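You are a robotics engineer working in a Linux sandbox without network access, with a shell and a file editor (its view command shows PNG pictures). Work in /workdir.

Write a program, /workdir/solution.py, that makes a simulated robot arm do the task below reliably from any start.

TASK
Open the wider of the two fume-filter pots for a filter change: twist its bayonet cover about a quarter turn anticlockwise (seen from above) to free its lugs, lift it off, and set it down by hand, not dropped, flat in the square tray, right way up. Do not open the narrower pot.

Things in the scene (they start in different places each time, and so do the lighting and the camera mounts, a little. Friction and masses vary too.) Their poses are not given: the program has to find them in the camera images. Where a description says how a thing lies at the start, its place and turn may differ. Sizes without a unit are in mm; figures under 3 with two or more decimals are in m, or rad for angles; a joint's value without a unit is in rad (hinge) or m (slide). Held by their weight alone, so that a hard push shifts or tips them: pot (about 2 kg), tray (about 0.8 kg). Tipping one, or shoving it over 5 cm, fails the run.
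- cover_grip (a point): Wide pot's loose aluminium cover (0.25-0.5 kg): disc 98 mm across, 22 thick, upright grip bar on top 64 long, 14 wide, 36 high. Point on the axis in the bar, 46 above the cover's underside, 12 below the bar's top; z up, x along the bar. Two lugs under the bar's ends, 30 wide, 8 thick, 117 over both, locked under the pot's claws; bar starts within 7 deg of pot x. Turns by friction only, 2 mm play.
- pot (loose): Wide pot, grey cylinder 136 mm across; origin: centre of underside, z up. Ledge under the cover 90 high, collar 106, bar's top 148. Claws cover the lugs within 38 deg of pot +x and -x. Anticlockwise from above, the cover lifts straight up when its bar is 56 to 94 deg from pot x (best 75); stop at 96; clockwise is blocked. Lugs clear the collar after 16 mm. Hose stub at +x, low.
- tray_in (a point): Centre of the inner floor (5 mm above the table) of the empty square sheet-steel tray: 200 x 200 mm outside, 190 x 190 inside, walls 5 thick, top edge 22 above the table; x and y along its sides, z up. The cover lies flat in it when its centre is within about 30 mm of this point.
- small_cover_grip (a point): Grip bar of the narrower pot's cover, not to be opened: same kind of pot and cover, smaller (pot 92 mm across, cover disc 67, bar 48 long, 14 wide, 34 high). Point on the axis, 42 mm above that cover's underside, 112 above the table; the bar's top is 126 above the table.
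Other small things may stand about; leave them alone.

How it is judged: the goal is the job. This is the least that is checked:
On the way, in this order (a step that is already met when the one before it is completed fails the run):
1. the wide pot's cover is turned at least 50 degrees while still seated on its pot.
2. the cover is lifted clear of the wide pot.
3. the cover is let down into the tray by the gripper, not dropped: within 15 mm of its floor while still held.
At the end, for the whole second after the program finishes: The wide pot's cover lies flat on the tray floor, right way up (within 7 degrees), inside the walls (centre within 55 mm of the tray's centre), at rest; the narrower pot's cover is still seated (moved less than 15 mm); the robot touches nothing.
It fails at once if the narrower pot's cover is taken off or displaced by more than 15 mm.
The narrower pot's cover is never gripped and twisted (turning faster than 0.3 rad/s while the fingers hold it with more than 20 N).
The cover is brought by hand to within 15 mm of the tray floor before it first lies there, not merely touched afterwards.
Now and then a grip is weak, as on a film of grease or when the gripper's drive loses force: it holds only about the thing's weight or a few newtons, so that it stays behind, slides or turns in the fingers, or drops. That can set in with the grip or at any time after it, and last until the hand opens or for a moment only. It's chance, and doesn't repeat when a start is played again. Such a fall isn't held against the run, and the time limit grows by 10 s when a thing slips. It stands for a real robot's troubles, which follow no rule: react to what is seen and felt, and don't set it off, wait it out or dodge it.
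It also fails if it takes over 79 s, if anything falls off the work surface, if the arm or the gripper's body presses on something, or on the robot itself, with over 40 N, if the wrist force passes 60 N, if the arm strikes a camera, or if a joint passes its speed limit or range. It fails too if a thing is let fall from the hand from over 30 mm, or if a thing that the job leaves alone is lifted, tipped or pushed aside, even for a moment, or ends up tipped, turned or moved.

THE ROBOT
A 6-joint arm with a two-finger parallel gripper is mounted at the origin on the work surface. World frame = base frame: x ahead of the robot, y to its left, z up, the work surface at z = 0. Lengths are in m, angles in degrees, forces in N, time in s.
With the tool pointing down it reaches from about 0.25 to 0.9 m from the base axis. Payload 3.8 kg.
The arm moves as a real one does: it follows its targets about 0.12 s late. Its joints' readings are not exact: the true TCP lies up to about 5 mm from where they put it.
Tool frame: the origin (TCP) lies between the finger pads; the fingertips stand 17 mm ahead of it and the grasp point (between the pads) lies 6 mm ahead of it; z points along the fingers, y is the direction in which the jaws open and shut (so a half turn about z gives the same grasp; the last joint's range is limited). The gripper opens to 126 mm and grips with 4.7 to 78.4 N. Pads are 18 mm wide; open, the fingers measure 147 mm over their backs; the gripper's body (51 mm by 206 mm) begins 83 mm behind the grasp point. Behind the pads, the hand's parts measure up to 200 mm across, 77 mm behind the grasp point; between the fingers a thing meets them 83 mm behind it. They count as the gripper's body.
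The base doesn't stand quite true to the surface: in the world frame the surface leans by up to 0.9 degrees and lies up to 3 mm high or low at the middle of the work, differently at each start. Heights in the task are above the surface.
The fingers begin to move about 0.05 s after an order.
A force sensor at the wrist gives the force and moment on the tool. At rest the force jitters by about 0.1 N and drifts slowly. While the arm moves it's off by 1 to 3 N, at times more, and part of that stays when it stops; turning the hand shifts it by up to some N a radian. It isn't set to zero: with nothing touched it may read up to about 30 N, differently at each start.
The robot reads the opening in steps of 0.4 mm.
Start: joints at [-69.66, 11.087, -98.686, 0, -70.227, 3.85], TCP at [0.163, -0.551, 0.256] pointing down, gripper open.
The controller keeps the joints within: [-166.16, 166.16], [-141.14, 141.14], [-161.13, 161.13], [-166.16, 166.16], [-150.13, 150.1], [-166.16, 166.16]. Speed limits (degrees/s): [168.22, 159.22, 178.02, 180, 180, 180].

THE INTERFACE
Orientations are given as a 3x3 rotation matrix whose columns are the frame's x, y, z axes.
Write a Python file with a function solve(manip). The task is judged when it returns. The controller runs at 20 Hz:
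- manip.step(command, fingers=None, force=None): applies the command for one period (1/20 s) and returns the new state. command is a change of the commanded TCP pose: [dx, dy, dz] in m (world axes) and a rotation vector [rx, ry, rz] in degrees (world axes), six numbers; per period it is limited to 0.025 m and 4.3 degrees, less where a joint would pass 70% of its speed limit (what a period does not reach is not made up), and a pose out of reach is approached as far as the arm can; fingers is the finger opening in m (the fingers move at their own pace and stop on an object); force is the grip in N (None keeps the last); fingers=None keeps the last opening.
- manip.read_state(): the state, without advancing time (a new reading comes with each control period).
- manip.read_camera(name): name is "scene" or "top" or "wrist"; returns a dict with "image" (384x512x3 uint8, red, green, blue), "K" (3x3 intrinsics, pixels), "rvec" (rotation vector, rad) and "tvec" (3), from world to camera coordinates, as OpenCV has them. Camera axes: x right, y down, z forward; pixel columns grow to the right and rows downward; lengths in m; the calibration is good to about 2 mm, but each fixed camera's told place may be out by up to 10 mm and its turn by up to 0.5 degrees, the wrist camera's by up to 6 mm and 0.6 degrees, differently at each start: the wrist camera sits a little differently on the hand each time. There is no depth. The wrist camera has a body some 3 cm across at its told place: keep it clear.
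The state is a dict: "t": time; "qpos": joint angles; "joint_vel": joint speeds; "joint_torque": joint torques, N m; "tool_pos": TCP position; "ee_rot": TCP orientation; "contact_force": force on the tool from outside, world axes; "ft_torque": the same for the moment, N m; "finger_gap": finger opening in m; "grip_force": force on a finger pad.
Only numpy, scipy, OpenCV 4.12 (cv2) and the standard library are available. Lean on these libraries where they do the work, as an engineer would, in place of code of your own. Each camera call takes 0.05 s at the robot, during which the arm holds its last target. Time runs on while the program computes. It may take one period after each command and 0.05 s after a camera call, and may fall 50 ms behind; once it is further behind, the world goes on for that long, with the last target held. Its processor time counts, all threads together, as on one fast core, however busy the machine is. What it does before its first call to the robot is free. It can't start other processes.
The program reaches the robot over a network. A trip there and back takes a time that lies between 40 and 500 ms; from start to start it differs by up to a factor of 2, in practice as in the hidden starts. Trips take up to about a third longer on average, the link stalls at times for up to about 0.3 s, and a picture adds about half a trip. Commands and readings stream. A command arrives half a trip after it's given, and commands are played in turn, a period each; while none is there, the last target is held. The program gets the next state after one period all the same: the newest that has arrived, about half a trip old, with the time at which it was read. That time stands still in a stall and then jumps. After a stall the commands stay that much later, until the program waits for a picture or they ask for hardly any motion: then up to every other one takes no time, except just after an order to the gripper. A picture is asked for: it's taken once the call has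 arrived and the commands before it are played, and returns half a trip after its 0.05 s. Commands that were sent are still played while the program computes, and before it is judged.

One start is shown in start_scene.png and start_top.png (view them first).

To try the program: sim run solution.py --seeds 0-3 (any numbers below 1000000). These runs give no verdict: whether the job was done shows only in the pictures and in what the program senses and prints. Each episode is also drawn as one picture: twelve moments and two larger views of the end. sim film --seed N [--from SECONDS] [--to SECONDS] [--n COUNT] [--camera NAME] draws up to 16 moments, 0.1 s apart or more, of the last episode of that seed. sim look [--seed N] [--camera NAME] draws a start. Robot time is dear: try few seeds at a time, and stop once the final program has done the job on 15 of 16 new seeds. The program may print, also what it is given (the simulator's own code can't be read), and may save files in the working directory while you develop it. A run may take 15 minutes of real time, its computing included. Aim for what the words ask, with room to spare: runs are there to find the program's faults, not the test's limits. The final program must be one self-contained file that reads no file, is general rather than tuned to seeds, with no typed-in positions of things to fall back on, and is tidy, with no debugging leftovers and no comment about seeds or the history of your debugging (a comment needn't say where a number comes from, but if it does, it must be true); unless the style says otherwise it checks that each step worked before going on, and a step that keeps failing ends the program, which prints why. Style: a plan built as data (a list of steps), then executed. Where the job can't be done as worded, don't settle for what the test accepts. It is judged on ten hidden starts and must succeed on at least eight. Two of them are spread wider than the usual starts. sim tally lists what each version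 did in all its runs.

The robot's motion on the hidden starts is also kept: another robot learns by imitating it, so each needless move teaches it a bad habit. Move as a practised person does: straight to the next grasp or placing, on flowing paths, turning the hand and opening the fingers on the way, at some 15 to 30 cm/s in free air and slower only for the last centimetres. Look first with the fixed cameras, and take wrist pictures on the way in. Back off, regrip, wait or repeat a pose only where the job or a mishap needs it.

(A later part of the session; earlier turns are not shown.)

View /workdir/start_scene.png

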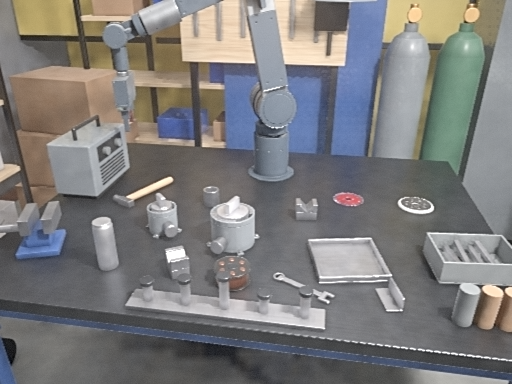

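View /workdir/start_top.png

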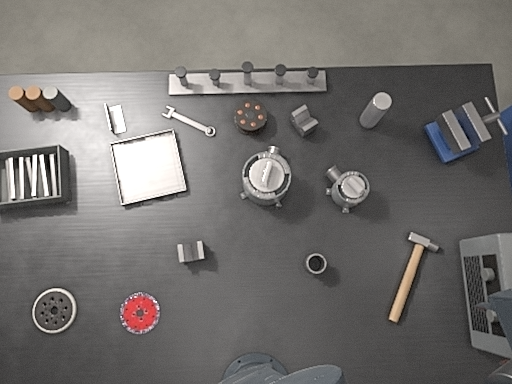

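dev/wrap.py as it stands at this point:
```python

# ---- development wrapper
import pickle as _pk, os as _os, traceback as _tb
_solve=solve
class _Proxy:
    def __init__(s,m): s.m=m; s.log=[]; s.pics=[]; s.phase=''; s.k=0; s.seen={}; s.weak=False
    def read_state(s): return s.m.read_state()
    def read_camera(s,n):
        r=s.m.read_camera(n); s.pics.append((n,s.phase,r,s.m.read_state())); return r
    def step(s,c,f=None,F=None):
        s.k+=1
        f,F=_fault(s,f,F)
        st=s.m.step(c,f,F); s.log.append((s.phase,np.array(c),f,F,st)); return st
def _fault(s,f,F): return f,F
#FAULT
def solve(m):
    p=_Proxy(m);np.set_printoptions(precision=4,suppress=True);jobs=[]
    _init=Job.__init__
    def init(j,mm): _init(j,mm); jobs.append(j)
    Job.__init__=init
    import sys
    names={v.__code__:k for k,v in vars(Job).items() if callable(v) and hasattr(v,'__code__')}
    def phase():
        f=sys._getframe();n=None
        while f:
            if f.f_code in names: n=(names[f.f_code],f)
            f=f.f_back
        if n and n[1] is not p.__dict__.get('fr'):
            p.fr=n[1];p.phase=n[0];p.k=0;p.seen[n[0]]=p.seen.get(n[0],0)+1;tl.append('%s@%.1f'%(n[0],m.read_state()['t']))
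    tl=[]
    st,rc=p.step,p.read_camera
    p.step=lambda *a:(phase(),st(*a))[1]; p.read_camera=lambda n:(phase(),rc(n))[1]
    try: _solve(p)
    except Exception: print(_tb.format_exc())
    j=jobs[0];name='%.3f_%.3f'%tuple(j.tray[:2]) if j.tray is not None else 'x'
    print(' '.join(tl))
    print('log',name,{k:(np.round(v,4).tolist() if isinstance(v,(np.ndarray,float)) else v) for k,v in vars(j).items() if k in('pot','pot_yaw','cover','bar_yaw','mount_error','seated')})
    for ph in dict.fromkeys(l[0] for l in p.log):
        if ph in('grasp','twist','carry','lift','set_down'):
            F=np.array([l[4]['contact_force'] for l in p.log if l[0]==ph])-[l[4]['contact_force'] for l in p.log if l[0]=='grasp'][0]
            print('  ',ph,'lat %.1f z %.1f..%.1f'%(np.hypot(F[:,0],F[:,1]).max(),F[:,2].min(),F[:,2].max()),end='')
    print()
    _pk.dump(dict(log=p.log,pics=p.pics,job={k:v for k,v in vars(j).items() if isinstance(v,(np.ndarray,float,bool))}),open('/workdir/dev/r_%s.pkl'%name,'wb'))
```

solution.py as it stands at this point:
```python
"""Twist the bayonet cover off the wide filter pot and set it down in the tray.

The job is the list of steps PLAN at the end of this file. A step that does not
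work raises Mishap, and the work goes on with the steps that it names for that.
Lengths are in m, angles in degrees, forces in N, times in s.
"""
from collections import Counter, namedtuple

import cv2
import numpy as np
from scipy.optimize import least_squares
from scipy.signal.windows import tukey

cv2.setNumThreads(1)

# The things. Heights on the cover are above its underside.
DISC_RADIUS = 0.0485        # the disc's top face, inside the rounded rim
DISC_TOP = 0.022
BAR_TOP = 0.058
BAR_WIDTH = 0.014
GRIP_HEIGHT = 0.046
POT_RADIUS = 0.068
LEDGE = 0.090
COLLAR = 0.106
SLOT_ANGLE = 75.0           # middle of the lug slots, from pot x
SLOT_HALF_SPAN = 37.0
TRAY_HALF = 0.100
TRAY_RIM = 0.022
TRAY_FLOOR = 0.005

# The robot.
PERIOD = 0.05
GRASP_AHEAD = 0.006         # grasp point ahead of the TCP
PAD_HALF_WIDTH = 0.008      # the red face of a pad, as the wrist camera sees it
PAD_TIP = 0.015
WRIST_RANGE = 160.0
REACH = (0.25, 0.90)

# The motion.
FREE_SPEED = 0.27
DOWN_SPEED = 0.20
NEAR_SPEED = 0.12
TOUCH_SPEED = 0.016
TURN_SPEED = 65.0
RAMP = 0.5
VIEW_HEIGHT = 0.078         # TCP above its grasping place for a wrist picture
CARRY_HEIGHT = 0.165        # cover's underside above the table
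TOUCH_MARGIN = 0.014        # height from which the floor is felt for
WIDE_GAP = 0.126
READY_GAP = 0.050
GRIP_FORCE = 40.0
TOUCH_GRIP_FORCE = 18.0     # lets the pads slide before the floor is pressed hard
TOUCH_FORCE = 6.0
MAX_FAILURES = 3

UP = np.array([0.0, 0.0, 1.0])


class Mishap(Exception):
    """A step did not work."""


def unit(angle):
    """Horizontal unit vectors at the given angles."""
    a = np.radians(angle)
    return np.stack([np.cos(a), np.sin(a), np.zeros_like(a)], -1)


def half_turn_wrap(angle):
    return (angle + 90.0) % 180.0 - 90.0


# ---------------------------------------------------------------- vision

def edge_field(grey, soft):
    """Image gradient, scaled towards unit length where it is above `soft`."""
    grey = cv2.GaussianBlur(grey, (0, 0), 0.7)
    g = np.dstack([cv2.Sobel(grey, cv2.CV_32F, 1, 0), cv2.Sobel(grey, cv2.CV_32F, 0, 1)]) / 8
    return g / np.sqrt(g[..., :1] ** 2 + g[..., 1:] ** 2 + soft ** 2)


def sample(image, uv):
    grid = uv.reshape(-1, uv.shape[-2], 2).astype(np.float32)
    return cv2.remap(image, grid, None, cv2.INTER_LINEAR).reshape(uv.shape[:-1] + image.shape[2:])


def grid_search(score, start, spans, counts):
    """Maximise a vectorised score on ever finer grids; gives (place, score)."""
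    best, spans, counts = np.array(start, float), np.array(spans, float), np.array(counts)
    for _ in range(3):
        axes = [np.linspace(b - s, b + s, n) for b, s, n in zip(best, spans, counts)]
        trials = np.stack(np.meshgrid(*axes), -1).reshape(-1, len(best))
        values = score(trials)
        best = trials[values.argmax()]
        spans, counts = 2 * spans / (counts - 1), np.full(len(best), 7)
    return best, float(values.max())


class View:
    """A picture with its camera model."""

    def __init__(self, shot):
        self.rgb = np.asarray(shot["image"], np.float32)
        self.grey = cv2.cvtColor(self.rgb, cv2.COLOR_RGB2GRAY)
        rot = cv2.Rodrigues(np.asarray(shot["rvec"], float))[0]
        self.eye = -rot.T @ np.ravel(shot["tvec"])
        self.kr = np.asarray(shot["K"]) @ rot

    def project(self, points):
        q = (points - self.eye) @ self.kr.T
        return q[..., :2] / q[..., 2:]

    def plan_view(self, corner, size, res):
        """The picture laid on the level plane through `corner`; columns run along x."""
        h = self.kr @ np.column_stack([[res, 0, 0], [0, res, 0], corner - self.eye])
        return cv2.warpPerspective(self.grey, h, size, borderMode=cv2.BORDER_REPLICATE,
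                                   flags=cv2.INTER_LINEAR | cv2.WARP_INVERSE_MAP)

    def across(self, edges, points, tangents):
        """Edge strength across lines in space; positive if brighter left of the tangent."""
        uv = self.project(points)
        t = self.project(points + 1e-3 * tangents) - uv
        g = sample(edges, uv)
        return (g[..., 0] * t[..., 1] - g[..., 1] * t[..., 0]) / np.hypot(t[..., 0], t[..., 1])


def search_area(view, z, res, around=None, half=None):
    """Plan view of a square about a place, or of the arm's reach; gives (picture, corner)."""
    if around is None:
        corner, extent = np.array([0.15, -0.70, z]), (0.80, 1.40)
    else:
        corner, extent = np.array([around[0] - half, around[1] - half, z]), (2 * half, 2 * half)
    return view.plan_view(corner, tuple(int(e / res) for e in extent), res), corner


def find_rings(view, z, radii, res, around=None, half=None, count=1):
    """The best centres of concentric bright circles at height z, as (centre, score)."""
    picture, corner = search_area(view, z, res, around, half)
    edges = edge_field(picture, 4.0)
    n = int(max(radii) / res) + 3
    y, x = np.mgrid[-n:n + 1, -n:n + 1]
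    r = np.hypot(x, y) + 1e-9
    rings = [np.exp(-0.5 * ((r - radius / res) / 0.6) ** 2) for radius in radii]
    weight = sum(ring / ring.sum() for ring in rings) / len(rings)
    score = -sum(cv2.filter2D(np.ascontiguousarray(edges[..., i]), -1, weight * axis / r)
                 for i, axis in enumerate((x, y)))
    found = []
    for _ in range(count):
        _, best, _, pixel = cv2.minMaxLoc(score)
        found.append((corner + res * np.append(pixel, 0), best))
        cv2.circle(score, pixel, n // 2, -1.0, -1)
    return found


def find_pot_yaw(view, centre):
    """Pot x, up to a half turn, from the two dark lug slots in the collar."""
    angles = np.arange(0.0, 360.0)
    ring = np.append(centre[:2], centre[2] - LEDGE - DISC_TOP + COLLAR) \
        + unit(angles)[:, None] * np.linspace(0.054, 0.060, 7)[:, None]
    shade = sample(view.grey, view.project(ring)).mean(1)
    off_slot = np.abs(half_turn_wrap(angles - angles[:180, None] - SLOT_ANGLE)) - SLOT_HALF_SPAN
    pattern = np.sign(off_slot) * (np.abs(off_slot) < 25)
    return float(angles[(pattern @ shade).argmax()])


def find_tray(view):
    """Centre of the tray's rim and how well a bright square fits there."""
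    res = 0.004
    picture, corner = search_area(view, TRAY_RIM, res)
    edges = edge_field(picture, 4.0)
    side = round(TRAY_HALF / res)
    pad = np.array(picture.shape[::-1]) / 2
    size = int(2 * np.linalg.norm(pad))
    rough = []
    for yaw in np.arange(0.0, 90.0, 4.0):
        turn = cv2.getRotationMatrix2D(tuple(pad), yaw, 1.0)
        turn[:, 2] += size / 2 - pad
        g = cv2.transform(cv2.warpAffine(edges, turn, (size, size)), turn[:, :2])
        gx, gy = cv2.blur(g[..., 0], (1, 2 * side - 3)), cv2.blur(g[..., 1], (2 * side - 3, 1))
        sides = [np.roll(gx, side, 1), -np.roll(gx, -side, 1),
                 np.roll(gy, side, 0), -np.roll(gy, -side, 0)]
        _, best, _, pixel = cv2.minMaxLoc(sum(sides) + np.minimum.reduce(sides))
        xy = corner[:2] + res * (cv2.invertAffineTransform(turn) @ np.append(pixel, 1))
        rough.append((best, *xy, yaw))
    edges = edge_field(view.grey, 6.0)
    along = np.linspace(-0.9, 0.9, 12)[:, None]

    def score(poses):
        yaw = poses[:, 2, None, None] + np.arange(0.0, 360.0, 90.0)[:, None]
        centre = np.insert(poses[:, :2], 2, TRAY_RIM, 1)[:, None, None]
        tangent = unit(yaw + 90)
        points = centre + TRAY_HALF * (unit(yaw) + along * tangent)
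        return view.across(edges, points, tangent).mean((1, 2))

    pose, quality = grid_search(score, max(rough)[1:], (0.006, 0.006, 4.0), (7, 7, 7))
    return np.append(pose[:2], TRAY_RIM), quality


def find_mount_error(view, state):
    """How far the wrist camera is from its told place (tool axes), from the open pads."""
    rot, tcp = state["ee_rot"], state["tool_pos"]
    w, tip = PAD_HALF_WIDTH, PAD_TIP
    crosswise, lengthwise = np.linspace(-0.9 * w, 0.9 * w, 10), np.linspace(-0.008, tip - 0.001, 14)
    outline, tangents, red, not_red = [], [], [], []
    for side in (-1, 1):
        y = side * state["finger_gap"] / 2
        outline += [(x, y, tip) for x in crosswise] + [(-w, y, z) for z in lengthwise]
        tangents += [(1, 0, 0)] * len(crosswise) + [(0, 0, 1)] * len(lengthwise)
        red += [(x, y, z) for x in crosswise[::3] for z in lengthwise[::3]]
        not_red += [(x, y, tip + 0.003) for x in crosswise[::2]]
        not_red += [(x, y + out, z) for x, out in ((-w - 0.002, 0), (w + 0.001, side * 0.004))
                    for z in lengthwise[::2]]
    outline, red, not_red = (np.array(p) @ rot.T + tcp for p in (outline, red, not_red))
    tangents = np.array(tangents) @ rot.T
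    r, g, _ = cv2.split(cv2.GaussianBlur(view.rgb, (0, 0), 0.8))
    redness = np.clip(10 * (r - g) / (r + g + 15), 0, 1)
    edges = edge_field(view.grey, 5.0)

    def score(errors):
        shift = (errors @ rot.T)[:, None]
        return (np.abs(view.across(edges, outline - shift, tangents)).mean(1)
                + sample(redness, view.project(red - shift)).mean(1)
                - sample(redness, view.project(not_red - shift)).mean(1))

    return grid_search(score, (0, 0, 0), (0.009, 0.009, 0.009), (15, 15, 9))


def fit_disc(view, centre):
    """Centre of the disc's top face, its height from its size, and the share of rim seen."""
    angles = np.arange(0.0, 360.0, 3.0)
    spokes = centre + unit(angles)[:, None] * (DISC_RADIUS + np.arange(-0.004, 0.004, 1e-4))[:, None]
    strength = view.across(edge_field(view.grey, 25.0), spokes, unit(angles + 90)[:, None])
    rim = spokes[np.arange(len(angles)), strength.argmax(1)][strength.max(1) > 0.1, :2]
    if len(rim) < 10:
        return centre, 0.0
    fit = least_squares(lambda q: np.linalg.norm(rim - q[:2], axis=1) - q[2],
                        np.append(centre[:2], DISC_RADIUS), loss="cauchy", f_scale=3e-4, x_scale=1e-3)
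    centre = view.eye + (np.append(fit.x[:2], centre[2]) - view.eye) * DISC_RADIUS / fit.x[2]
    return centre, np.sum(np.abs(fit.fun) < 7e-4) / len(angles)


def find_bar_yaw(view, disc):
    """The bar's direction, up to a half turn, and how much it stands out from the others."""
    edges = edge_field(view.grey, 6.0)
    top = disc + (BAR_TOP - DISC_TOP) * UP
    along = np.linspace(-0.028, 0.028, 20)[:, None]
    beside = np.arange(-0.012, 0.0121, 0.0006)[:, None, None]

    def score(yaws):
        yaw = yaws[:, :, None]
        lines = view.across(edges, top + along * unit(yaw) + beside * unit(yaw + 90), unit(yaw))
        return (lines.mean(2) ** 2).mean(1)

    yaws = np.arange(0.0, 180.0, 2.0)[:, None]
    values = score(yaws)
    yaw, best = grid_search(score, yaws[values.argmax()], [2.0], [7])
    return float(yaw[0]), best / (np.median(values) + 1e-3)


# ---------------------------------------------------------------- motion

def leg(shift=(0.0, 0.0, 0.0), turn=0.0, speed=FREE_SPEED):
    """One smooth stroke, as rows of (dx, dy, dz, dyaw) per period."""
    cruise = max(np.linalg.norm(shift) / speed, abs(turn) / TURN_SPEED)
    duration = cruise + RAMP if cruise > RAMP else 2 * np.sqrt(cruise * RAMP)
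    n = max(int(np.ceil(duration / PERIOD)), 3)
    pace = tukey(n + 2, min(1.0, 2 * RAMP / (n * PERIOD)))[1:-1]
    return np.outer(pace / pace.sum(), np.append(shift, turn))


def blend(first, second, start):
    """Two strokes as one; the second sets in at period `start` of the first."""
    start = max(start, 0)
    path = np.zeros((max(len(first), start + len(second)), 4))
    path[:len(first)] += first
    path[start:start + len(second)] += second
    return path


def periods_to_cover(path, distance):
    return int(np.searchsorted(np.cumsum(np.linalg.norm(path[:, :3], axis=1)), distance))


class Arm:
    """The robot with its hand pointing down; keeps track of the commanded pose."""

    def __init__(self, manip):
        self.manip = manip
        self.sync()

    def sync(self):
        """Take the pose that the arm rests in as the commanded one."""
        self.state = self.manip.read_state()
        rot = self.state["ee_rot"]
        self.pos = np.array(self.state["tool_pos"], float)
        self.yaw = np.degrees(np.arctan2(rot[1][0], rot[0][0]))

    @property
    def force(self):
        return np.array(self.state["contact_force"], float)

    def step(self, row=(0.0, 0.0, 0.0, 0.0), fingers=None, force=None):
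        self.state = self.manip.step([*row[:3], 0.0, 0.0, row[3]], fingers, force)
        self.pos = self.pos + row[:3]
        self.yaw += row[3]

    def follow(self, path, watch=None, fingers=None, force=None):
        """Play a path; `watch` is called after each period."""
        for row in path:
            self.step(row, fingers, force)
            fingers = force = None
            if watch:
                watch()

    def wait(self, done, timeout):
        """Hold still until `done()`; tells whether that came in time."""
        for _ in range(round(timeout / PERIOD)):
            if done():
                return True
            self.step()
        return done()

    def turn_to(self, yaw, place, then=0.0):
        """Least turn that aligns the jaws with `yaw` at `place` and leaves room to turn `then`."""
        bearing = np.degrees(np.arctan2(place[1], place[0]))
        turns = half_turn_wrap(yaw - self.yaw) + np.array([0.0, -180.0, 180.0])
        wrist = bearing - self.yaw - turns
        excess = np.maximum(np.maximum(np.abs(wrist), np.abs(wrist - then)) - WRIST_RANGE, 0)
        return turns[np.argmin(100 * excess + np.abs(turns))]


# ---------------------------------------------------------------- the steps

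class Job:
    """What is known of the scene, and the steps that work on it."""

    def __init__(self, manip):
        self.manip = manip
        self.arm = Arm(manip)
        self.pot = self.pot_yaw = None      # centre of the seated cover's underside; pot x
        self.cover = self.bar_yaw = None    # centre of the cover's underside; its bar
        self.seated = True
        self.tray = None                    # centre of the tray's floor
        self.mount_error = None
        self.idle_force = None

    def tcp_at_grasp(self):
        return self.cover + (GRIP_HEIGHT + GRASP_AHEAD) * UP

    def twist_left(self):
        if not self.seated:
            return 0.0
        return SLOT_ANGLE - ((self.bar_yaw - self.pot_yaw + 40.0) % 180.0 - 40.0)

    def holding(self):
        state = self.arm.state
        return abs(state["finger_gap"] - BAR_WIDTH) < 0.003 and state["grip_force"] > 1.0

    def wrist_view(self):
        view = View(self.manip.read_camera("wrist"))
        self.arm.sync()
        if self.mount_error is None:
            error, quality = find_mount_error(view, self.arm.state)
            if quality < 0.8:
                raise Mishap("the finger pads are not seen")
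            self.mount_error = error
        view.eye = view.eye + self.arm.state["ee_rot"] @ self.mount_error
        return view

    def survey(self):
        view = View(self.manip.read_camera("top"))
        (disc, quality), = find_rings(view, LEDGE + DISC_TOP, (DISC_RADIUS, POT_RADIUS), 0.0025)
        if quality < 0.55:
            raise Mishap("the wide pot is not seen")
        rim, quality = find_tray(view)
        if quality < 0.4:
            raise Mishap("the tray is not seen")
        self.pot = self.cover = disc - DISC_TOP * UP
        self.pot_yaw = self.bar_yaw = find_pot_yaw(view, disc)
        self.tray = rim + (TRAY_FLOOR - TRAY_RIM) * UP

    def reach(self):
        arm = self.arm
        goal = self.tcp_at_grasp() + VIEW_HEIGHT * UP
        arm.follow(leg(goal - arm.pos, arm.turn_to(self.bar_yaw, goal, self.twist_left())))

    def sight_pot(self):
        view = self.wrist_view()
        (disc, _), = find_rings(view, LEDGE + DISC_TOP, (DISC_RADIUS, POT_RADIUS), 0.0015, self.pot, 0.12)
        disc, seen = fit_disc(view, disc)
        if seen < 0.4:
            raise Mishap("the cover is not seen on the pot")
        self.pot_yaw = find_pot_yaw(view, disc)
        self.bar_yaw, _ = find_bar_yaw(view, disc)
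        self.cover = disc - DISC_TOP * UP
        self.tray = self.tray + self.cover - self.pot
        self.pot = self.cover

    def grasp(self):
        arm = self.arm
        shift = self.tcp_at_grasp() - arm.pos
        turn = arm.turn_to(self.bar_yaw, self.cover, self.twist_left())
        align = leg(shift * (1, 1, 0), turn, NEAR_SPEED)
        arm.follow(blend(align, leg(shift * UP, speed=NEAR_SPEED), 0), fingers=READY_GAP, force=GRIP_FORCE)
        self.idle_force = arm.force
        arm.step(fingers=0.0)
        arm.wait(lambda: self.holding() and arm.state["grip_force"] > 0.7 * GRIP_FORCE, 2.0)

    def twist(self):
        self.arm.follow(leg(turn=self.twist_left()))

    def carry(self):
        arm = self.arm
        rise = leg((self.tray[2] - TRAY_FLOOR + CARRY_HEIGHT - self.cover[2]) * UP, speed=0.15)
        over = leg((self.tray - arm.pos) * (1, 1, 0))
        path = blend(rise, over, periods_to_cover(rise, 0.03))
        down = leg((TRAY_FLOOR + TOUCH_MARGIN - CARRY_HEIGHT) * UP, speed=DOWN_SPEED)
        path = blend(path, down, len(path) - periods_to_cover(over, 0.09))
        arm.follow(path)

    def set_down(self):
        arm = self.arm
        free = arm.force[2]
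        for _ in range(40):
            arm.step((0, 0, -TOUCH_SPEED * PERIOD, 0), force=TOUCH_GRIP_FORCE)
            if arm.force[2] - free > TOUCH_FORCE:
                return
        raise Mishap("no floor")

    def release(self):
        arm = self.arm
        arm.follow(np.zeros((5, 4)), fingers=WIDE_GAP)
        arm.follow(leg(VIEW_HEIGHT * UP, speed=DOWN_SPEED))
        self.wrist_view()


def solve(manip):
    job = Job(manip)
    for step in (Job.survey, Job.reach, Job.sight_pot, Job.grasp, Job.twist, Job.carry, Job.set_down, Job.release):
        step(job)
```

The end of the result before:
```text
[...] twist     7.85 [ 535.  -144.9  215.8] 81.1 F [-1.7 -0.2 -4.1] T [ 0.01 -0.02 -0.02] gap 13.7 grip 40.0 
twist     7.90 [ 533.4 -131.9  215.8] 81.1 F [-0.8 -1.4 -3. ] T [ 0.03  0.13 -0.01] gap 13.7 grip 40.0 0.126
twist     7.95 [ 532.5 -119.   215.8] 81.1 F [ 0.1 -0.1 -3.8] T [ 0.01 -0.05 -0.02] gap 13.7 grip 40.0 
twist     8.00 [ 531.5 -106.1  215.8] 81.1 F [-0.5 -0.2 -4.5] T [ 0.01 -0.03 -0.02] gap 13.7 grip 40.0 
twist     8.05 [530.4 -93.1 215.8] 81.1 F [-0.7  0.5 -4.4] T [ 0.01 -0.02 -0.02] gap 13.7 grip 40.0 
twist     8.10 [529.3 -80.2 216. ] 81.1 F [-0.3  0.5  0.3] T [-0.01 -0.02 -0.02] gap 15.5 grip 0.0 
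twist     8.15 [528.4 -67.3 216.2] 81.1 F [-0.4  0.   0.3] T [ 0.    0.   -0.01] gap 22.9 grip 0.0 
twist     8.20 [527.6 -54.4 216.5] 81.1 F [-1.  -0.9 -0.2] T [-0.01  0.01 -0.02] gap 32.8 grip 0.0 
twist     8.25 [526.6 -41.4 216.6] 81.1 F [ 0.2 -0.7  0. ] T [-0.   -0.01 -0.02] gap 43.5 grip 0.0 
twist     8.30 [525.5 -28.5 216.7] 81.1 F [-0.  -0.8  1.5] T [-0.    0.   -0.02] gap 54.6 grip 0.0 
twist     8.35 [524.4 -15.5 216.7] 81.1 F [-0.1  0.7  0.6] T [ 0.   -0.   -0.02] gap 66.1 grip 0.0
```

```bash
cd /workdir; mkdir -p dev/drops; mv dev/r_* dev/drops; cp dev/old/r_0.460* dev/drops; cat > dev/t5.py <<'E'
import sys;sys.path.insert(0,'.')
import pickle,time,glob
from solution import *
from scipy.spatial.transform import Rotation
np.set_printoptions(precision=3,suppress=True)
def tilted(tilts):
    return Rotation.from_rotvec(np.insert(np.atleast_2d(tilts),2,0,1),degrees=True).as_matrix()
def round_spots(view,z,around,half,count):
    res=.002
    pic,corner=search_area(view,z,res,around,half);e=edge_field(pic,4.)
    n=int(DISC_RADIUS/res)+4;y,x=np.mgrid[-n:n+1,-n:n+1];r=np.hypot(x,y)+1e-9
    w=np.exp(-.5*((r-DISC_RADIUS/res)/.8)**2);w/=w.sum()
    gx,gy=e[...,0],e[...,1]
    sc=cv2.filter2D(gx*gx-gy*gy,-1,w*(x*x-y*y)/r**2)+cv2.filter2D(2*gx*gy,-1,w*2*x*y/r**2)
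    out=[]
    for _ in range(count):
        _,b,_,p=cv2.minMaxLoc(sc);out.append((corner+res*np.append(p,0),b));cv2.circle(sc,p,n//2,-1,-1)
    return out
def fit(view,c):
    edges=edge_field(view.grey,8.);ang=np.arange(0,360,7.5);ray=(view.eye-c)/(view.eye-c)[2]
    def cen(q): return c+np.insert(q[:,:2],2,0,1)+q[:,2:3]*ray
    def score(q):
        R=tilted(q[:,3:]).transpose(0,2,1)
        return np.abs(view.across(edges,cen(q)[:,None]+DISC_RADIUS*unit(ang)@R,unit(ang+90)@R)).mean(1)-.002*np.hypot(q[:,3],q[:,4])
    q,s=grid_search(score,np.zeros(5),(.006,.006,.012,24,24),(7,7,5,7,7))
    return cen(q[None])[0],q[3:],s
a=[]
for f in sorted(glob.glob('dev/drops/r_*')):
    d=pickle.load(open(f,'rb'));_,_,w,s=d['pics'][-1];v=View(w);v.eye+=s['ee_rot']@d['job']['mount_error'];t=time.time()
    C=round_spots(v,.026,s['tool_pos'],.25,3)+round_spots(v,.116,d['job']['pot'],.1,1)
    im=w['image'][:330,:,::-1].copy();print(f)
    for k,(c,b) in enumerate(C):
        c,tl,q=fit(v,c);R=tilted(tl)[0];y,bq=find_bar_yaw(v,c+.036*(R[:,2]-UP))
        print('  ',k,round(b,2),c,tl,round(q,2),round(y),round(bq,1))
        for p in v.project(c+DISC_RADIUS*unit(np.arange(0,360,10.))@R.T): cv2.circle(im,tuple(int(round(x)) for x in p),1,[(0,0,255),(0,255,0),(255,0,0),(0,255,255)][k],-1)
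    a.append(im);print(time.time()-t)
cv2.imwrite('dev/m.png',np.vstack([np.hstack(a[i:i+3]) for i in range(0,9,3)]))
E
python3 dev/t5.py
```

View /workdir/dev/m.png

```text
dev/drops/r_0.460_-0.087.pkl
   0 0.65 [ 0.46  -0.086  0.021] [-1.778 -0.889] 0.86 41 70.6
   1 0.31 [ 0.436 -0.037  0.037] [-0.    -2.667] 0.43 80 4.9
   2 0.28 [ 0.47  -0.131  0.037] [-1.778  0.889] 0.46 7 8.0
   3 0.03 [0.661 0.215 0.096] [0. 0.] 0.0 -3 0.0
3.6621317863464355
dev/drops/r_0.493_0.363.pkl
   0 0.66 [ 0.623 -0.012  0.033] [-15.111  16.889] 0.73 156 8.1
   1 0.49 [ 0.428 -0.011  0.044] [-16.889  -2.667] 0.71 61 8.5
   2 0.42 [ 0.383 -0.149  0.015] [  0.    -29.333] 0.54 102 3.1
   3 0.12 [ 0.639 -0.227  0.107] [5.333 1.778] 0.16 6 0.5
2.139840841293335
dev/drops/r_0.497_-0.379.pkl
   0 0.85 [ 0.589 -0.212  0.021] [ 0.    -0.889] 0.95 45 47.5
   1 0.3 [ 0.804 -0.318  0.02 ] [0.    7.111] 0.25 -3 0.0
   2 0.27 [ 0.552 -0.298  0.031] [0.    2.667] 0.46 155 33.8
   3 0.17 [ 0.557 -0.003  0.123] [0. 0.] 0.09 88 1.6
2.032869577407837
dev/drops/r_0.544_-0.339.pkl
   0 0.74 [0.463 0.006 0.027] [-3.556 -5.333] 0.78 174 4.6
   1 0.48 [ 0.639 -0.133  0.015] [ 0.889 -3.556] 0.66 15 10.2
   2 0.3 [0.762 0.017 0.02 ] [2.667 1.778] 0.37 41 1.9
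   3 0.03 [0.579 0.47  0.096] [0. 0.] 0.0 -3 0.0
1.704944133758545
dev/drops/r_0.562_0.065.pkl
   0 0.73 [0.579 0.042 0.038] [ -9.778 -14.222] 0.82 44 64.3
   1 0.39 [0.609 0.022 0.034] [0. 0.] 0.5 39 7.6
   2 0.37 [0.515 0.11  0.02 ] [ 1.778 -1.778] 0.49 89 6.8
   3 0.32 [0.595 0.263 0.112] [ -6.222 -14.222] 0.26 76 2.0
1.5575356483459473
dev/drops/r_0.576_-0.325.pkl
   0 0.53 [ 0.557 -0.018  0.043] [-8.889  1.778] 0.68 27 3.4
   1 0.48 [ 0.561 -0.053  0.042] [-13.333  -4.444] 0.63 80 2.4
   2 0.48 [ 0.576 -0.029  0.012] [  4.444 -22.222] 0.63 41 1.9
   3 0.62 [ 0.576 -0.039  0.129] [-1.778 -5.333] 0.71 64 3.2
1.510343074798584
dev/drops/r_0.592_0.379.pkl
   0 0.42 [0.581 0.045 0.04 ] [-2.667  2.667] 0.56 54 17.3
   1 0.33 [0.769 0.006 0.033] [ 7.111 14.222] 0.5 51 1.7
   2 0.33 [0.732 0.008 0.034] [ 0.    -0.889] 0.37 110 3.2
   3 0.78 [0.58  0.078 0.113] [0. 0.] 0.92 53 54.0
1.6922452449798584
dev/drops/r_0.616_0.273.pkl
   0 0.42 [0.555 0.214 0.015] [0. 0.] 0.26 49 0.1
   1 0.37 [0.41  0.014 0.006] [-21.333  -5.333] 0.57 14 2.0
   2 0.34 [0.308 0.043 0.026] [3.556 0.889] 0.39 3 1.7
   3 0.48 [0.458 0.019 0.123] [ 9.778 -5.333] 0.69 52 3.1
1.8200464248657227
dev/drops/r_0.670_0.242.pkl
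   0 0.51 [0.498 0.01  0.017] [-17.778   0.   ] 0.65 53 1.2
   1 0.47 [ 0.48  -0.001  0.025] [24.    -0.889] 0.63 152 3.0
   2 0.41 [ 0.509 -0.017  0.016] [ 16.    -16.889] 0.67 8 4.4
   3 0.54 [0.51  0.03  0.108] [-0.889 -2.667] 0.66 7 2.7
1.4987483024597168
```

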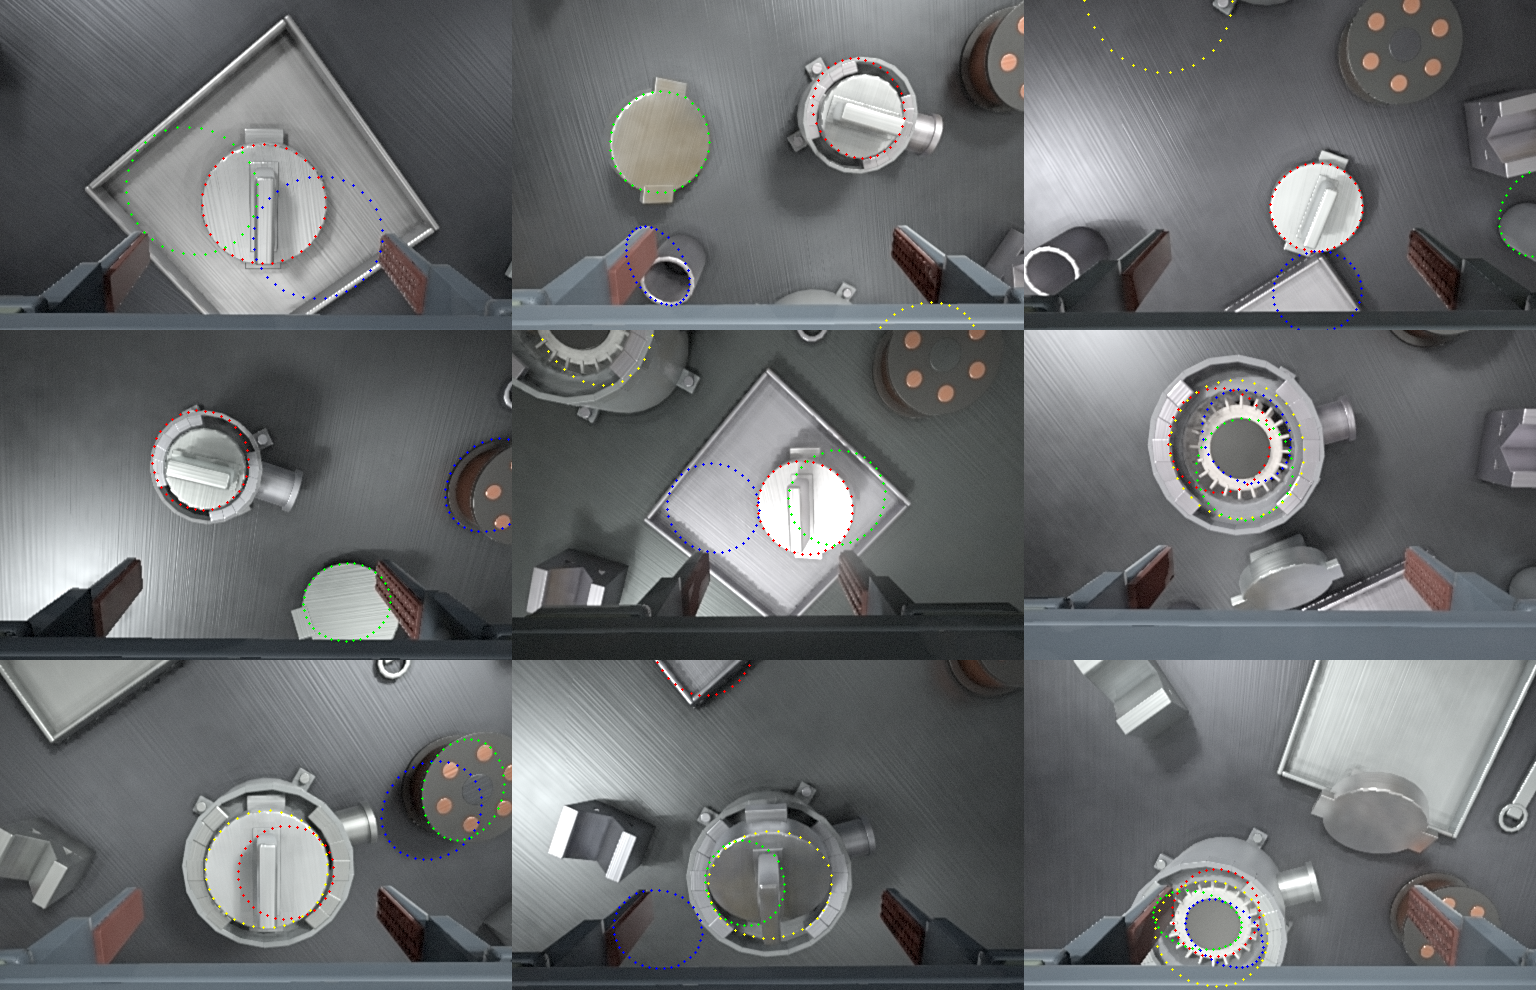

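```bash
cd /workdir; cat > dev/edit.py <<'E'
s=open('solution.py').read()
def rep(a,b):
    global s
    assert s.count(a)==1,a
    s=s.replace(a,b)
def between(a,b,new):
    global s
    i=s.index(a);j=s.index(b,i) if b else len(s)
    s=s[:i]+new+s[j:]
rep("from scipy.signal.windows import tukey\n","from scipy.signal.windows import tukey\nfrom scipy.spatial.transform import Rotation\n")
between("GRIP_HEIGHT = 0.046","POT_RADIUS","")
rep("TRAY_HALF = 0.100","NARROW_RADII = (0.033, 0.046)\nNARROW_TOP = 0.090\nTRAY_HALF = 0.100")
between("WRIST_RANGE","UP = np",'''WRIST_RANGE = 155.0

# The motion.
FREE_SPEED = 0.27
DOWN_SPEED = 0.20
NEAR_SPEED = 0.14
TOUCH_SPEED = 0.022
TURN_SPEED = 65.0
RAMP = 0.5
VIEW_HEIGHT = 0.220         # TCP above the table for a wrist picture
GRIP_HEIGHT = 0.046
LOOSE_GRIP_HEIGHT = 0.052   # a fallen cover may be tilted, or lie close to tall things
CARRY_HEIGHT = 0.165        # cover's underside above the table
TOUCH_MARGIN = 0.013        # height from which the floor is felt for
TOUCH_LEAD = 0.008          # how far the command may then run ahead of the readings
WIDE_GAP = 0.126
READY_GAP = 0.050
SHUT_GAP = 0.010
GRIP_FORCE = 40.0
TOUCH_GRIP_FORCE = 10.0     # lets the pads slide before the floor is pressed hard
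SOFT_TOUCH = 2.5
FIRM_TOUCH = 8.0
SNAG_FORCE = 15.0
MAX_FAILURES = 3

''')
rep("    for _ in range(3):\n        axes","    for _ in range(4):\n        axes")
rep("np.full(len(best), 7)","np.full(len(best), 5)")
rep('''        rot = cv2.Rodrigues(np.asarray(shot["rvec"], float))[0]
        self.eye = -rot.T @ np.ravel(shot["tvec"])
        self.kr = np.asarray(shot["K"]) @ rot
''','''        rot = cv2.Rodrigues(np.asarray(shot["rvec"], float))[0]
        self.eye = -rot.T @ np.ravel(shot["tvec"])
        self.rot = rot
        self.kr = np.asarray(shot["K"]) @ rot
''')
rep('''    def plan_view(''','''    def seen_at(self, point, z):
        """Where the line of sight through `point` has the height z."""
        return self.eye + (point - self.eye) * (z - self.eye[2]) / (point[2] - self.eye[2])

    def plan_view(''')
between("def find_rings","def find_pot_yaw",'''def find_rings(view, z, radii, res, around=None, half=None, count=1, bright=True):
    """The best centres of concentric circles at height z, as (centre, score).

    With `bright` the circles must be brighter inside; without, any contrast counts.
    """
    picture, corner = search_area(view, z, res, around, half)
    gx, gy = cv2.split(edge_field(picture, 4.0))
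    n = int(max(radii) / res) + 4
    y, x = np.mgrid[-n:n + 1, -n:n + 1]
    r, angle = np.hypot(x, y), np.arctan2(y, x)
    rings = [np.exp(-0.5 * ((r - radius / res) / 0.7) ** 2) for radius in radii]
    weight = sum(ring / ring.sum() for ring in rings) / len(rings)
    if bright:
        terms = [(-gx, np.cos(angle)), (-gy, np.sin(angle))]
    else:
        terms = [(gx * gx - gy * gy, np.cos(2 * angle)), (2 * gx * gy, np.sin(2 * angle))]
    score = sum(cv2.filter2D(field, -1, weight * pattern) for field, pattern in terms)
    found = []
    for _ in range(count):
        _, best, _, pixel = cv2.minMaxLoc(score)
        found.append((corner + res * np.append(pixel, 0), best))
        cv2.circle(score, pixel, n // 2, -1.0, -1)
    return found


''')
rep('''from the two dark lug slots in the collar."""''','''from the two dark lug slots around the disc at `centre`."""''')
rep('''    ring = np.append(centre[:2], centre[2] - LEDGE - DISC_TOP + COLLAR) \\
        + unit(angles)[:, None] * np.linspace(0.054, 0.060, 7)[:, None]
''','''    collar = centre + (COLLAR - LEDGE - DISC_TOP) * UP
    ring = collar + unit(angles)[:, None] * np.linspace(0.054, 0.060, 7)[:, None]
''')
rep("from its told place (tool axes), from","from its told place (camera axes), from")
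rep("shift = (errors @ rot.T)[:, None]","shift = (errors @ view.rot)[:, None]")
rep("(0.009, 0.009, 0.009), (15, 15, 9))","(0.009, 0.009, 0.009), (15, 15, 11))")
rep('''"""Centre of the disc's top face, its height from its size, and the share of rim seen."""''','''"""Centre of the level disc's top face (height from its size), and the share of rim seen."""''')
between("def find_bar_yaw","    along = np.linspace(-0.028",'''def fit_loose_disc(view, centre):
    """Centre and axis of a disc that may be tilted, and how well its rim fits."""
    edges = edge_field(view.grey, 8.0)
    angles = np.arange(0.0, 360.0, 7.5)
    sight = (view.eye - centre) / (view.eye - centre)[2]

    def place(poses):
        tilts = Rotation.from_rotvec(np.insert(poses[:, 3:], 2, 0, 1), degrees=True)
        shifts = np.insert(poses[:, :2], 2, 0, 1) + poses[:, 2:3] * sight
        return centre + shifts, tilts.as_matrix().transpose(0, 2, 1)

    def score(poses):
        centres, axes = place(poses)
        rim = centres[:, None] + DISC_RADIUS * unit(angles) @ axes
        fit = np.abs(view.across(edges, rim, unit(angles + 90) @ axes)).mean(1)
        return fit - 0.002 * np.hypot(poses[:, 3], poses[:, 4])

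    pose, quality = grid_search(score, np.zeros(5), (0.004, 0.004, 0.012, 18, 18), (5, 5, 5, 7, 7))
    centres, axes = place(pose[None])
    return centres[0], axes[0, 2], quality


def find_bar_yaw(view, disc, axis=UP):
    """The bar's direction, up to a half turn, and how much it stands out from the others."""
    edges = edge_field(view.grey, 6.0)
    top = disc + (BAR_TOP - DISC_TOP) * axis
''')
between("class Arm:",None,'''class Arm:
    """The robot with its hand pointing down; keeps track of the commanded pose."""

    def __init__(self, manip):
        self.manip = manip
        self.stride = np.zeros(4)
        self.sync()

    def sync(self):
        """Take the pose that the arm rests in as the commanded one."""
        self.state = self.manip.read_state()
        self.pos = np.array(self.state["tool_pos"], float)
        self.yaw = float(self.state["qpos"][0] - self.state["qpos"][5])

    @property
    def force(self):
        return np.array(self.state["contact_force"], float)

    @property
    def gap(self):
        return self.state["finger_gap"]

    def step(self, stride=(0.0, 0.0, 0.0, 0.0), fingers=None, force=None):
        self.stride = np.array(stride, float)
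        self.state = self.manip.step([*stride[:3], 0.0, 0.0, stride[3]], fingers, force)
        self.pos = self.pos + self.stride[:3]
        self.yaw += stride[3]

    def follow(self, path, watch=None, fingers=None, force=None):
        """Play a path; brakes and raises Mishap once `watch()` names a trouble."""
        for stride in path:
            self.step(stride, fingers, force)
            fingers = force = None
            trouble = watch and watch()
            if trouble:
                if stride[2] > -TOUCH_SPEED * PERIOD:
                    self.follow(np.outer((0.8, 0.55, 0.3, 0.1), stride))
                raise Mishap(trouble)

    def wait(self, done, timeout=2.0):
        """Hold still until `done()`; tells whether that came in time."""
        for _ in range(round(timeout / PERIOD)):
            if done():
                return True
            self.step()
        return done()

    def wrist_at(self, place):
        """The last joint's angle with the hand, turned as it is now, at `place`."""
        return np.degrees(np.arctan2(place[1], place[0])) - self.yaw

    def turn_to(self, yaw, place, then=0.0):
        """Least turn that aligns the jaws with `yaw` at `place` and leaves room to turn `then`."""
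        turns = half_turn_wrap(yaw - self.yaw) + np.array([0.0, -180.0, 180.0])
        wrist = self.wrist_at(place) - turns
        excess = np.maximum(np.maximum(np.abs(wrist), np.abs(wrist - then)) - WRIST_RANGE, 0)
        return turns[np.argmin(100 * excess + np.abs(turns))]

    def turn_in_range(self, place):
        """Least turn that keeps the last joint within its range at `place`."""
        wrist = self.wrist_at(place)
        return wrist - np.clip(wrist, -WRIST_RANGE, WRIST_RANGE)


# ---------------------------------------------------------------- the steps

def apart(a, b):
    """Level distance between two places."""
    return float(np.hypot(a[0] - b[0], a[1] - b[1]))


class Job:
    """What is known of the scene, and the steps that work on it."""

    def __init__(self, manip):
        self.manip = manip
        self.arm = Arm(manip)
        self.overview = None                # the top camera's picture of the start
        self.mount_error = None
        self.pot = self.pot_yaw = None      # centre of the seated cover's underside; pot x
        self.tray = None                    # centre of the tray's floor
        self.cover = self.bar_yaw = None    # centre of the cover's underside; its bar
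        self.seated = True
        self.held_time = None               # when the bar was last felt between the pads
        self.carry_force = None             # upward force reading with the cover hanging free

    # Helpers.

    def above(self, place, height=VIEW_HEIGHT):
        return np.array([place[0], place[1], self.pot[2] - LEDGE + height])

    def hand_over_cover(self):
        """From the cover's underside to the TCP that grips it."""
        return ((GRIP_HEIGHT if self.seated else LOOSE_GRIP_HEIGHT) + GRASP_AHEAD) * UP

    def twist_left(self):
        if not self.seated:
            return 0.0
        return SLOT_ANGLE - ((self.bar_yaw - self.pot_yaw + 40.0) % 180.0 - 40.0)

    def on_bar(self):
        return abs(self.arm.gap - BAR_WIDTH) < 0.0025 and self.arm.state["grip_force"] > 0.3

    def close_on_bar(self):
        self.arm.step(fingers=SHUT_GAP, force=GRIP_FORCE)
        self.arm.wait(lambda: self.on_bar() or self.arm.gap < SHUT_GAP + 0.001)
        if not self.on_bar():
            raise Mishap("the fingers did not close on the bar")

    def track_cover(self):
        """Follow the held cover by the hand's readings; names the trouble if it is gone."""
        state = self.arm.state
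        if self.arm.gap > BAR_WIDTH - 0.002:
            if state["grip_force"] > 0.3:
                self.cover = state["tool_pos"] - self.hand_over_cover()
                self.held_time = state["t"]
            if state["t"] - self.held_time < 0.5:
                return None
        return "the cover slipped from the fingers"

    def wrist_view(self):
        view = View(self.manip.read_camera("wrist"))
        view.eye = view.eye + self.mount_error @ view.rot
        return view

    def places_to_try(self, view):
        """Round things of the disc's size, on the pot or at table level, but no look-alikes."""
        def spots(z, around, half, count):
            found = find_rings(view, z, (DISC_RADIUS,), 0.002, around, half, count, bright=False)
            return [centre for centre, quality in found if quality > 0.35]

        look_alikes = [centre for centre, quality
                       in find_rings(self.overview, NARROW_TOP, NARROW_RADII, 0.0025, count=3)
                       if quality > 0.4 and apart(centre, self.tray) > TRAY_HALF] + [self.pot]
        low = spots(self.tray[2] + DISC_TOP, self.arm.pos, 0.32, 6)
        return spots(self.pot[2] + DISC_TOP + 0.004, self.pot, 0.07, 1) + [
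            centre for centre in low
            if all(apart(view.seen_at(centre, other[2]), other) > 0.04 for other in look_alikes)]

    def locate_cover(self):
        view = self.wrist_view()
        for place in self.places_to_try(view):
            disc, axis, rim = fit_loose_disc(view, place)
            yaw, bar = find_bar_yaw(view, disc, axis)
            if rim > 0.7 and bar > 12:
                self.seated = apart(disc, self.pot) < 0.015 and disc[2] - DISC_TOP < self.pot[2] + 0.009
                if self.seated:
                    disc, axis = fit_disc(view, view.seen_at(disc, self.pot[2] + DISC_TOP))[0], UP
                self.cover = disc + (GRIP_HEIGHT - DISC_TOP) * axis - GRIP_HEIGHT * UP
                self.bar_yaw = yaw
                return
        raise Mishap("the cover is not seen lying right way up")

    # Steps.

    def survey(self):
        view = self.overview = View(self.manip.read_camera("top"))
        (disc, quality), = find_rings(view, LEDGE + DISC_TOP, (DISC_RADIUS, POT_RADIUS), 0.0025)
        if quality < 0.5:
            raise Mishap("the wide pot is not seen")
        rim, quality = find_tray(view)
        if quality < 0.5:
            raise Mishap("the tray is not seen")
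        self.pot = self.cover = disc - DISC_TOP * UP
        self.pot_yaw = self.bar_yaw = find_pot_yaw(view, disc)
        self.tray = rim + (TRAY_FLOOR - TRAY_RIM) * UP

    def calibrate(self):
        view = View(self.manip.read_camera("wrist"))
        self.arm.sync()
        self.mount_error, quality = find_mount_error(view, self.arm.state)
        if quality < 0.8:
            raise Mishap("the finger pads are not seen")

    def reach(self):
        arm, goal = self.arm, self.above(self.cover)
        arm.follow(leg(goal - arm.pos, arm.turn_to(self.bar_yaw, goal, self.twist_left())))

    def sight(self):
        view = self.wrist_view()
        (disc, _), = find_rings(view, LEDGE + DISC_TOP, (DISC_RADIUS, POT_RADIUS), 0.0015,
                                self.pot, 0.12)
        disc, rim = fit_disc(view, disc)
        if rim < 0.4 or abs(disc[2] - LEDGE - DISC_TOP) > 0.02:
            raise Mishap("the cover is not seen on the pot")
        self.pot_yaw = find_pot_yaw(view, disc)
        yaw, _ = find_bar_yaw(view, disc)
        self.bar_yaw = yaw if abs(half_turn_wrap(yaw - self.pot_yaw)) < 15 else self.pot_yaw
        self.cover = disc - DISC_TOP * UP
        self.tray = self.tray + self.cover - self.pot   # the top camera errs alike on both
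        self.pot = self.cover

    def grasp(self):
        arm, free = self.arm, self.arm.force[2]
        shift = self.cover + self.hand_over_cover() - arm.pos
        align = leg(shift * LEVEL, arm.turn_to(self.bar_yaw, self.cover, self.twist_left()), NEAR_SPEED)
        down = leg(shift * UP, speed=NEAR_SPEED)
        path = blend(align, down, len(align) - periods_to_cover(down, -shift[2] - 0.03))
        arm.follow(path, lambda: arm.force[2] - free > SNAG_FORCE and "the fingers met something",
                   fingers=READY_GAP)
        self.close_on_bar()

    def twist(self):
        turn = self.twist_left()
        if abs(turn) > 8:
            self.arm.follow(leg(turn=turn), lambda: abs(self.arm.gap - BAR_WIDTH) > 0.003
                            and "the cover does not turn with the hand")

    def secure(self):
        """Take hold anew if the grip has gone weak."""
        arm = self.arm
        if not arm.wait(lambda: arm.state["grip_force"] > 0.75 * GRIP_FORCE, 0.1):
            print("The grip is weak: taking hold anew.")
            arm.step(fingers=BAR_WIDTH + 0.018)
            arm.wait(lambda: arm.gap > BAR_WIDTH + 0.006)
            self.close_on_bar()

    def carry(self):
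        arm, start, free = self.arm, self.arm.pos, self.arm.force[2]
        self.held_time, readings = arm.state["t"], []
        near = apart(self.cover, self.tray) < TRAY_HALF
        height = self.cover[2] + 0.035 if near else max(self.above(start, CARRY_HEIGHT)[2],
                                                        self.cover[2] + 0.05)
        rise = leg((height - self.cover[2]) * UP, speed=DOWN_SPEED if not self.seated else NEAR_SPEED)
        over = leg((self.tray - start) * LEVEL, arm.turn_in_range(self.tray))
        down = leg((self.tray[2] + TOUCH_MARGIN - height) * UP, speed=DOWN_SPEED)
        path = blend(rise, over, periods_to_cover(rise, max(height - self.cover[2] - 0.04, 0.025)))
        last_stretch = 0.0 if near else 0.09
        path = blend(path, down, len(path) - periods_to_cover(over, last_stretch))

        def watch():
            readings.append(arm.force[2])
            caught = arm.force[2] - free < -SNAG_FORCE
            return self.track_cover() or (caught and "the cover is caught on the pot")

        try:
            arm.follow(path[:-len(down) // 2], watch)
            arm.follow(path[-len(down) // 2:], watch, force=TOUCH_GRIP_FORCE)
        except Mishap:
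            if not self.track_cover():
                back = leg((start - arm.pos) * LEVEL)
                arm.follow(blend(back, leg((start - arm.pos) * UP, speed=0.05), len(back) // 2))
                self.track_cover()
            raise
        self.carry_force = np.median(readings[len(readings) // 4:])

    def set_down(self):
        arm, start = self.arm, self.arm.pos[2]
        floor, soft_touches = start - TOUCH_MARGIN, 0
        for _ in range(round(6.0 / PERIOD)):
            trouble = self.track_cover()
            if trouble:
                raise Mishap(trouble)
            push, z = arm.force[2] - self.carry_force, arm.state["tool_pos"][2]
            soft_touches = soft_touches + 1 if push > SOFT_TOUCH and z < floor + 0.005 else 0
            if push > FIRM_TOUCH or soft_touches > 8:
                return
            lowest = arm.pos[2] if soft_touches else min(z, start) - TOUCH_LEAD
            arm.step((0.0, 0.0, np.clip(lowest - arm.pos[2], -TOUCH_SPEED * PERIOD, 0.0), 0.0))
            if z < floor - 0.022:
                break
        raise Mishap("the tray's floor is not felt")

    def withdraw(self):
        path = blend(np.zeros((2, 4)), leg(0.08 * UP, speed=DOWN_SPEED), 2)
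        self.arm.follow(path, fingers=WIDE_GAP)
        if not self.arm.wait(lambda: self.arm.gap > READY_GAP):
            raise Mishap("the fingers did not open")

    def inspect(self):
        view = self.wrist_view()
        (disc, _), = find_rings(view, self.cover[2] + DISC_TOP, (DISC_RADIUS,), 0.002,
                                self.tray, 0.12, bright=False)
        disc, _, rim = fit_loose_disc(view, disc)
        if rim < 0.55 or apart(disc, self.tray) > 0.03:
            raise Mishap("the cover is not seen in the middle of the tray")

    def back_off(self):
        """Let go and move to where the cover was last felt, high enough to see it."""
        arm = self.arm
        shift = self.above(self.pot if apart(self.cover, self.pot) < 0.03 else self.cover) - arm.pos
        rise = leg(shift * UP, speed=DOWN_SPEED)
        clear = periods_to_cover(rise, shift[2] - 0.03)
        path = blend(rise, leg(shift * LEVEL, arm.turn_in_range(self.cover)), clear)
        if clear:
            arm.follow(np.vstack([np.zeros((2, 4)), path[:clear]]), fingers=READY_GAP)
        arm.follow(path[clear:], fingers=WIDE_GAP)
        arm.wait(lambda: arm.gap > 0.7 * WIDE_GAP)

    def widen_view(self):
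        shift = self.above(self.arm.pos, VIEW_HEIGHT + 0.13) - self.arm.pos
        self.arm.follow(leg(shift))

    def search(self):
        self.locate_cover()
        if np.linalg.norm(self.above(self.cover) - self.arm.pos) > 0.07:
            self.reach()
            self.locate_cover()


# ---------------------------------------------------------------- the plan

# After a mishap the work goes on with SEQUELS[step.on_mishap], or, without one, with the same step.
Step = namedtuple("Step", "name action on_mishap", defaults=[None])

FIND = [
    Step("find the wide pot and the tray", Job.survey),
    Step("calibrate the wrist camera", Job.calibrate),
    Step("reach over the pot", Job.reach),
    Step("sight the cover", Job.sight),
]
MOVE = [
    Step("grasp the bar", Job.grasp, "fetch again"),
    Step("twist the lugs free", Job.twist, "fetch again"),
    Step("make sure of the grip", Job.secure, "fetch again"),
    Step("carry the cover to the tray", Job.carry, "fetch again"),
    Step("set the cover down", Job.set_down, "fetch again"),
    Step("let go and withdraw", Job.withdraw, "fetch again"),
    Step("check the cover in the tray", Job.inspect, "fetch again"),
]
SEARCH = Step("look for the cover", Job.search, "look wider")
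SEQUELS = {
    "fetch again": [Step("back off", Job.back_off), SEARCH] + MOVE,
    "look wider": [Step("rise for a wider view", Job.widen_view), SEARCH] + MOVE,
}
PLAN = FIND + MOVE


def solve(manip):
    job, failures, steps = Job(manip), Counter(), list(PLAN)
    while steps:
        step = steps[0]
        try:
            step.action(job)
            steps.pop(0)
        except Mishap as mishap:
            failures[step.name] += 1
            print(f"Could not {step.name}: {mishap}.")
            if failures[step.name] >= MAX_FAILURES:
                print(f"Giving up: that step failed {MAX_FAILURES} times.")
                return
            if step.on_mishap:
                steps = list(SEQUELS[step.on_mishap])
    print("The cover lies in the tray.")
''')
rep("UP = np.array([0.0, 0.0, 1.0])\n","UP = np.array([0.0, 0.0, 1.0])\nLEVEL = np.array([1.0, 1.0, 0.0])\n")
open('solution.py','w').write(s)
E
python3 dev/edit.py && sed -i "s/print('log',name/print('   log',name/" dev/wrap.py && cat solution.py dev/wrap.py > dev/run.py; sim run dev/run.py --seeds 1-4 | grep -v -e drawn -e printed
```

```text
seed 1: ran (21.61 s, 0.59 s of it while the program computed)
  peaks (forces smoothed over 0.04 s; joint_speed as a share of its limit): {'wrist_N': 20.93, 'joint_speed': 0.34}
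    Could not carry the cover to the tray: the cover is caught on the pot.
    The cover lies in the tray.
    survey@0.0 calibrate@0.5 reach@1.1 sight@3.5 grasp@4.0 twist@5.6 carry@7.3 back_off@10.2 search@11.4 grasp@12.0 carry@13.7 set_down@17.5 withdraw@18.6 inspect@19.6
       log 0.613_0.254 {'mount_error': [0.0048, -0.0026, 0.0009], 'pot': [0.6172, -0.3063, 0.0878], 'pot_yaw': 36.0, 'cover': [0.6133, 0.2545, 0.003], 'bar_yaw': 111.25, 'seated': np.True_}
       grasp lat 1.8 z -0.8..2.8   twist lat 2.7 z -0.3..9.3   carry lat 4.6 z -6.9..10.9   set_down lat 1.3 z -5.4..20.1
seed 2: ran (16.28 s, 0.35 s of it while the program computed)
  peaks (forces smoothed over 0.04 s; joint_speed as a share of its limit): {'wrist_N': 20.93, 'joint_speed': 0.34}
    The cover lies in the tray.
    survey@0.0 calibrate@0.5 reach@1.1 sight@5.0 grasp@5.5 twist@7.1 carry@8.7 set_down@11.8 withdraw@13.3 inspect@14.3
       log 0.458_-0.088 {'mount_error': [-0.0003, -0.0031, -0.0013], 'pot': [0.5732, 0.266, 0.0914], 'pot_yaw': 146.0, 'cover': [0.459, -0.0885, 0.0032], 'bar_yaw': 151.75, 'seated': True}
       grasp lat 1.3 z -1.4..1.8   twist lat 2.4 z 0.2..1.8   carry lat 3.0 z -6.8..2.4   set_down lat 4.7 z -5.6..19.7
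seed 3: ran (20.49 s, 0.9 s of it while the program computed)
  peaks (forces smoothed over 0.04 s; joint_speed as a share of its limit): {'wrist_N': 18.86, 'joint_speed': 0.35}
    Could not carry the cover to the tray: the cover is caught on the pot.
    The cover lies in the tray.
    survey@0.0 calibrate@0.5 reach@0.9 sight@3.2 grasp@3.5 twist@5.0 carry@6.7 back_off@9.3 search@10.3 grasp@11.1 carry@12.7 set_down@16.8 withdraw@17.7 inspect@18.7
       log 0.491_0.362 {'mount_error': [0.001, -0.0006, 0.002], 'pot': [0.5443, -0.2838, 0.0868], 'pot_yaw': 6.0, 'cover': [0.4915, 0.3623, 0.0036], 'bar_yaw': 81.0833, 'seated': np.True_}
       grasp lat 4.3 z -0.9..5.4   twist lat 2.4 z 0.6..9.5   carry lat 3.3 z -7.3..9.8   set_down lat 5.0 z -6.6..17.8
seed 4: ran (14.71 s, 0.47 s of it while the program computed)
  peaks (forces smoothed over 0.04 s; joint_speed as a share of its limit): {'wrist_N': 19.0, 'joint_speed': 0.34}
    The cover lies in the tray.
    survey@0.0 calibrate@0.5 reach@0.9 sight@4.9 grasp@5.2 twist@6.7 carry@8.3 set_down@10.9 withdraw@11.8 inspect@12.8
       log 0.560_0.063 {'mount_error': [0.0003, 0.0024, -0.0038], 'pot': [0.588, 0.2856, 0.0923], 'pot_yaw': 146.0, 'cover': [0.5613, 0.0623, 0.0091], 'bar_yaw': 151.9167, 'seated': True}
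       grasp lat 7.1 z -1.3..2.0   twist lat 1.2 z 0.1..5.6   carry lat 2.8 z -5.4..2.4   set_down lat 2.3 z -4.5..19.8
4 run
```

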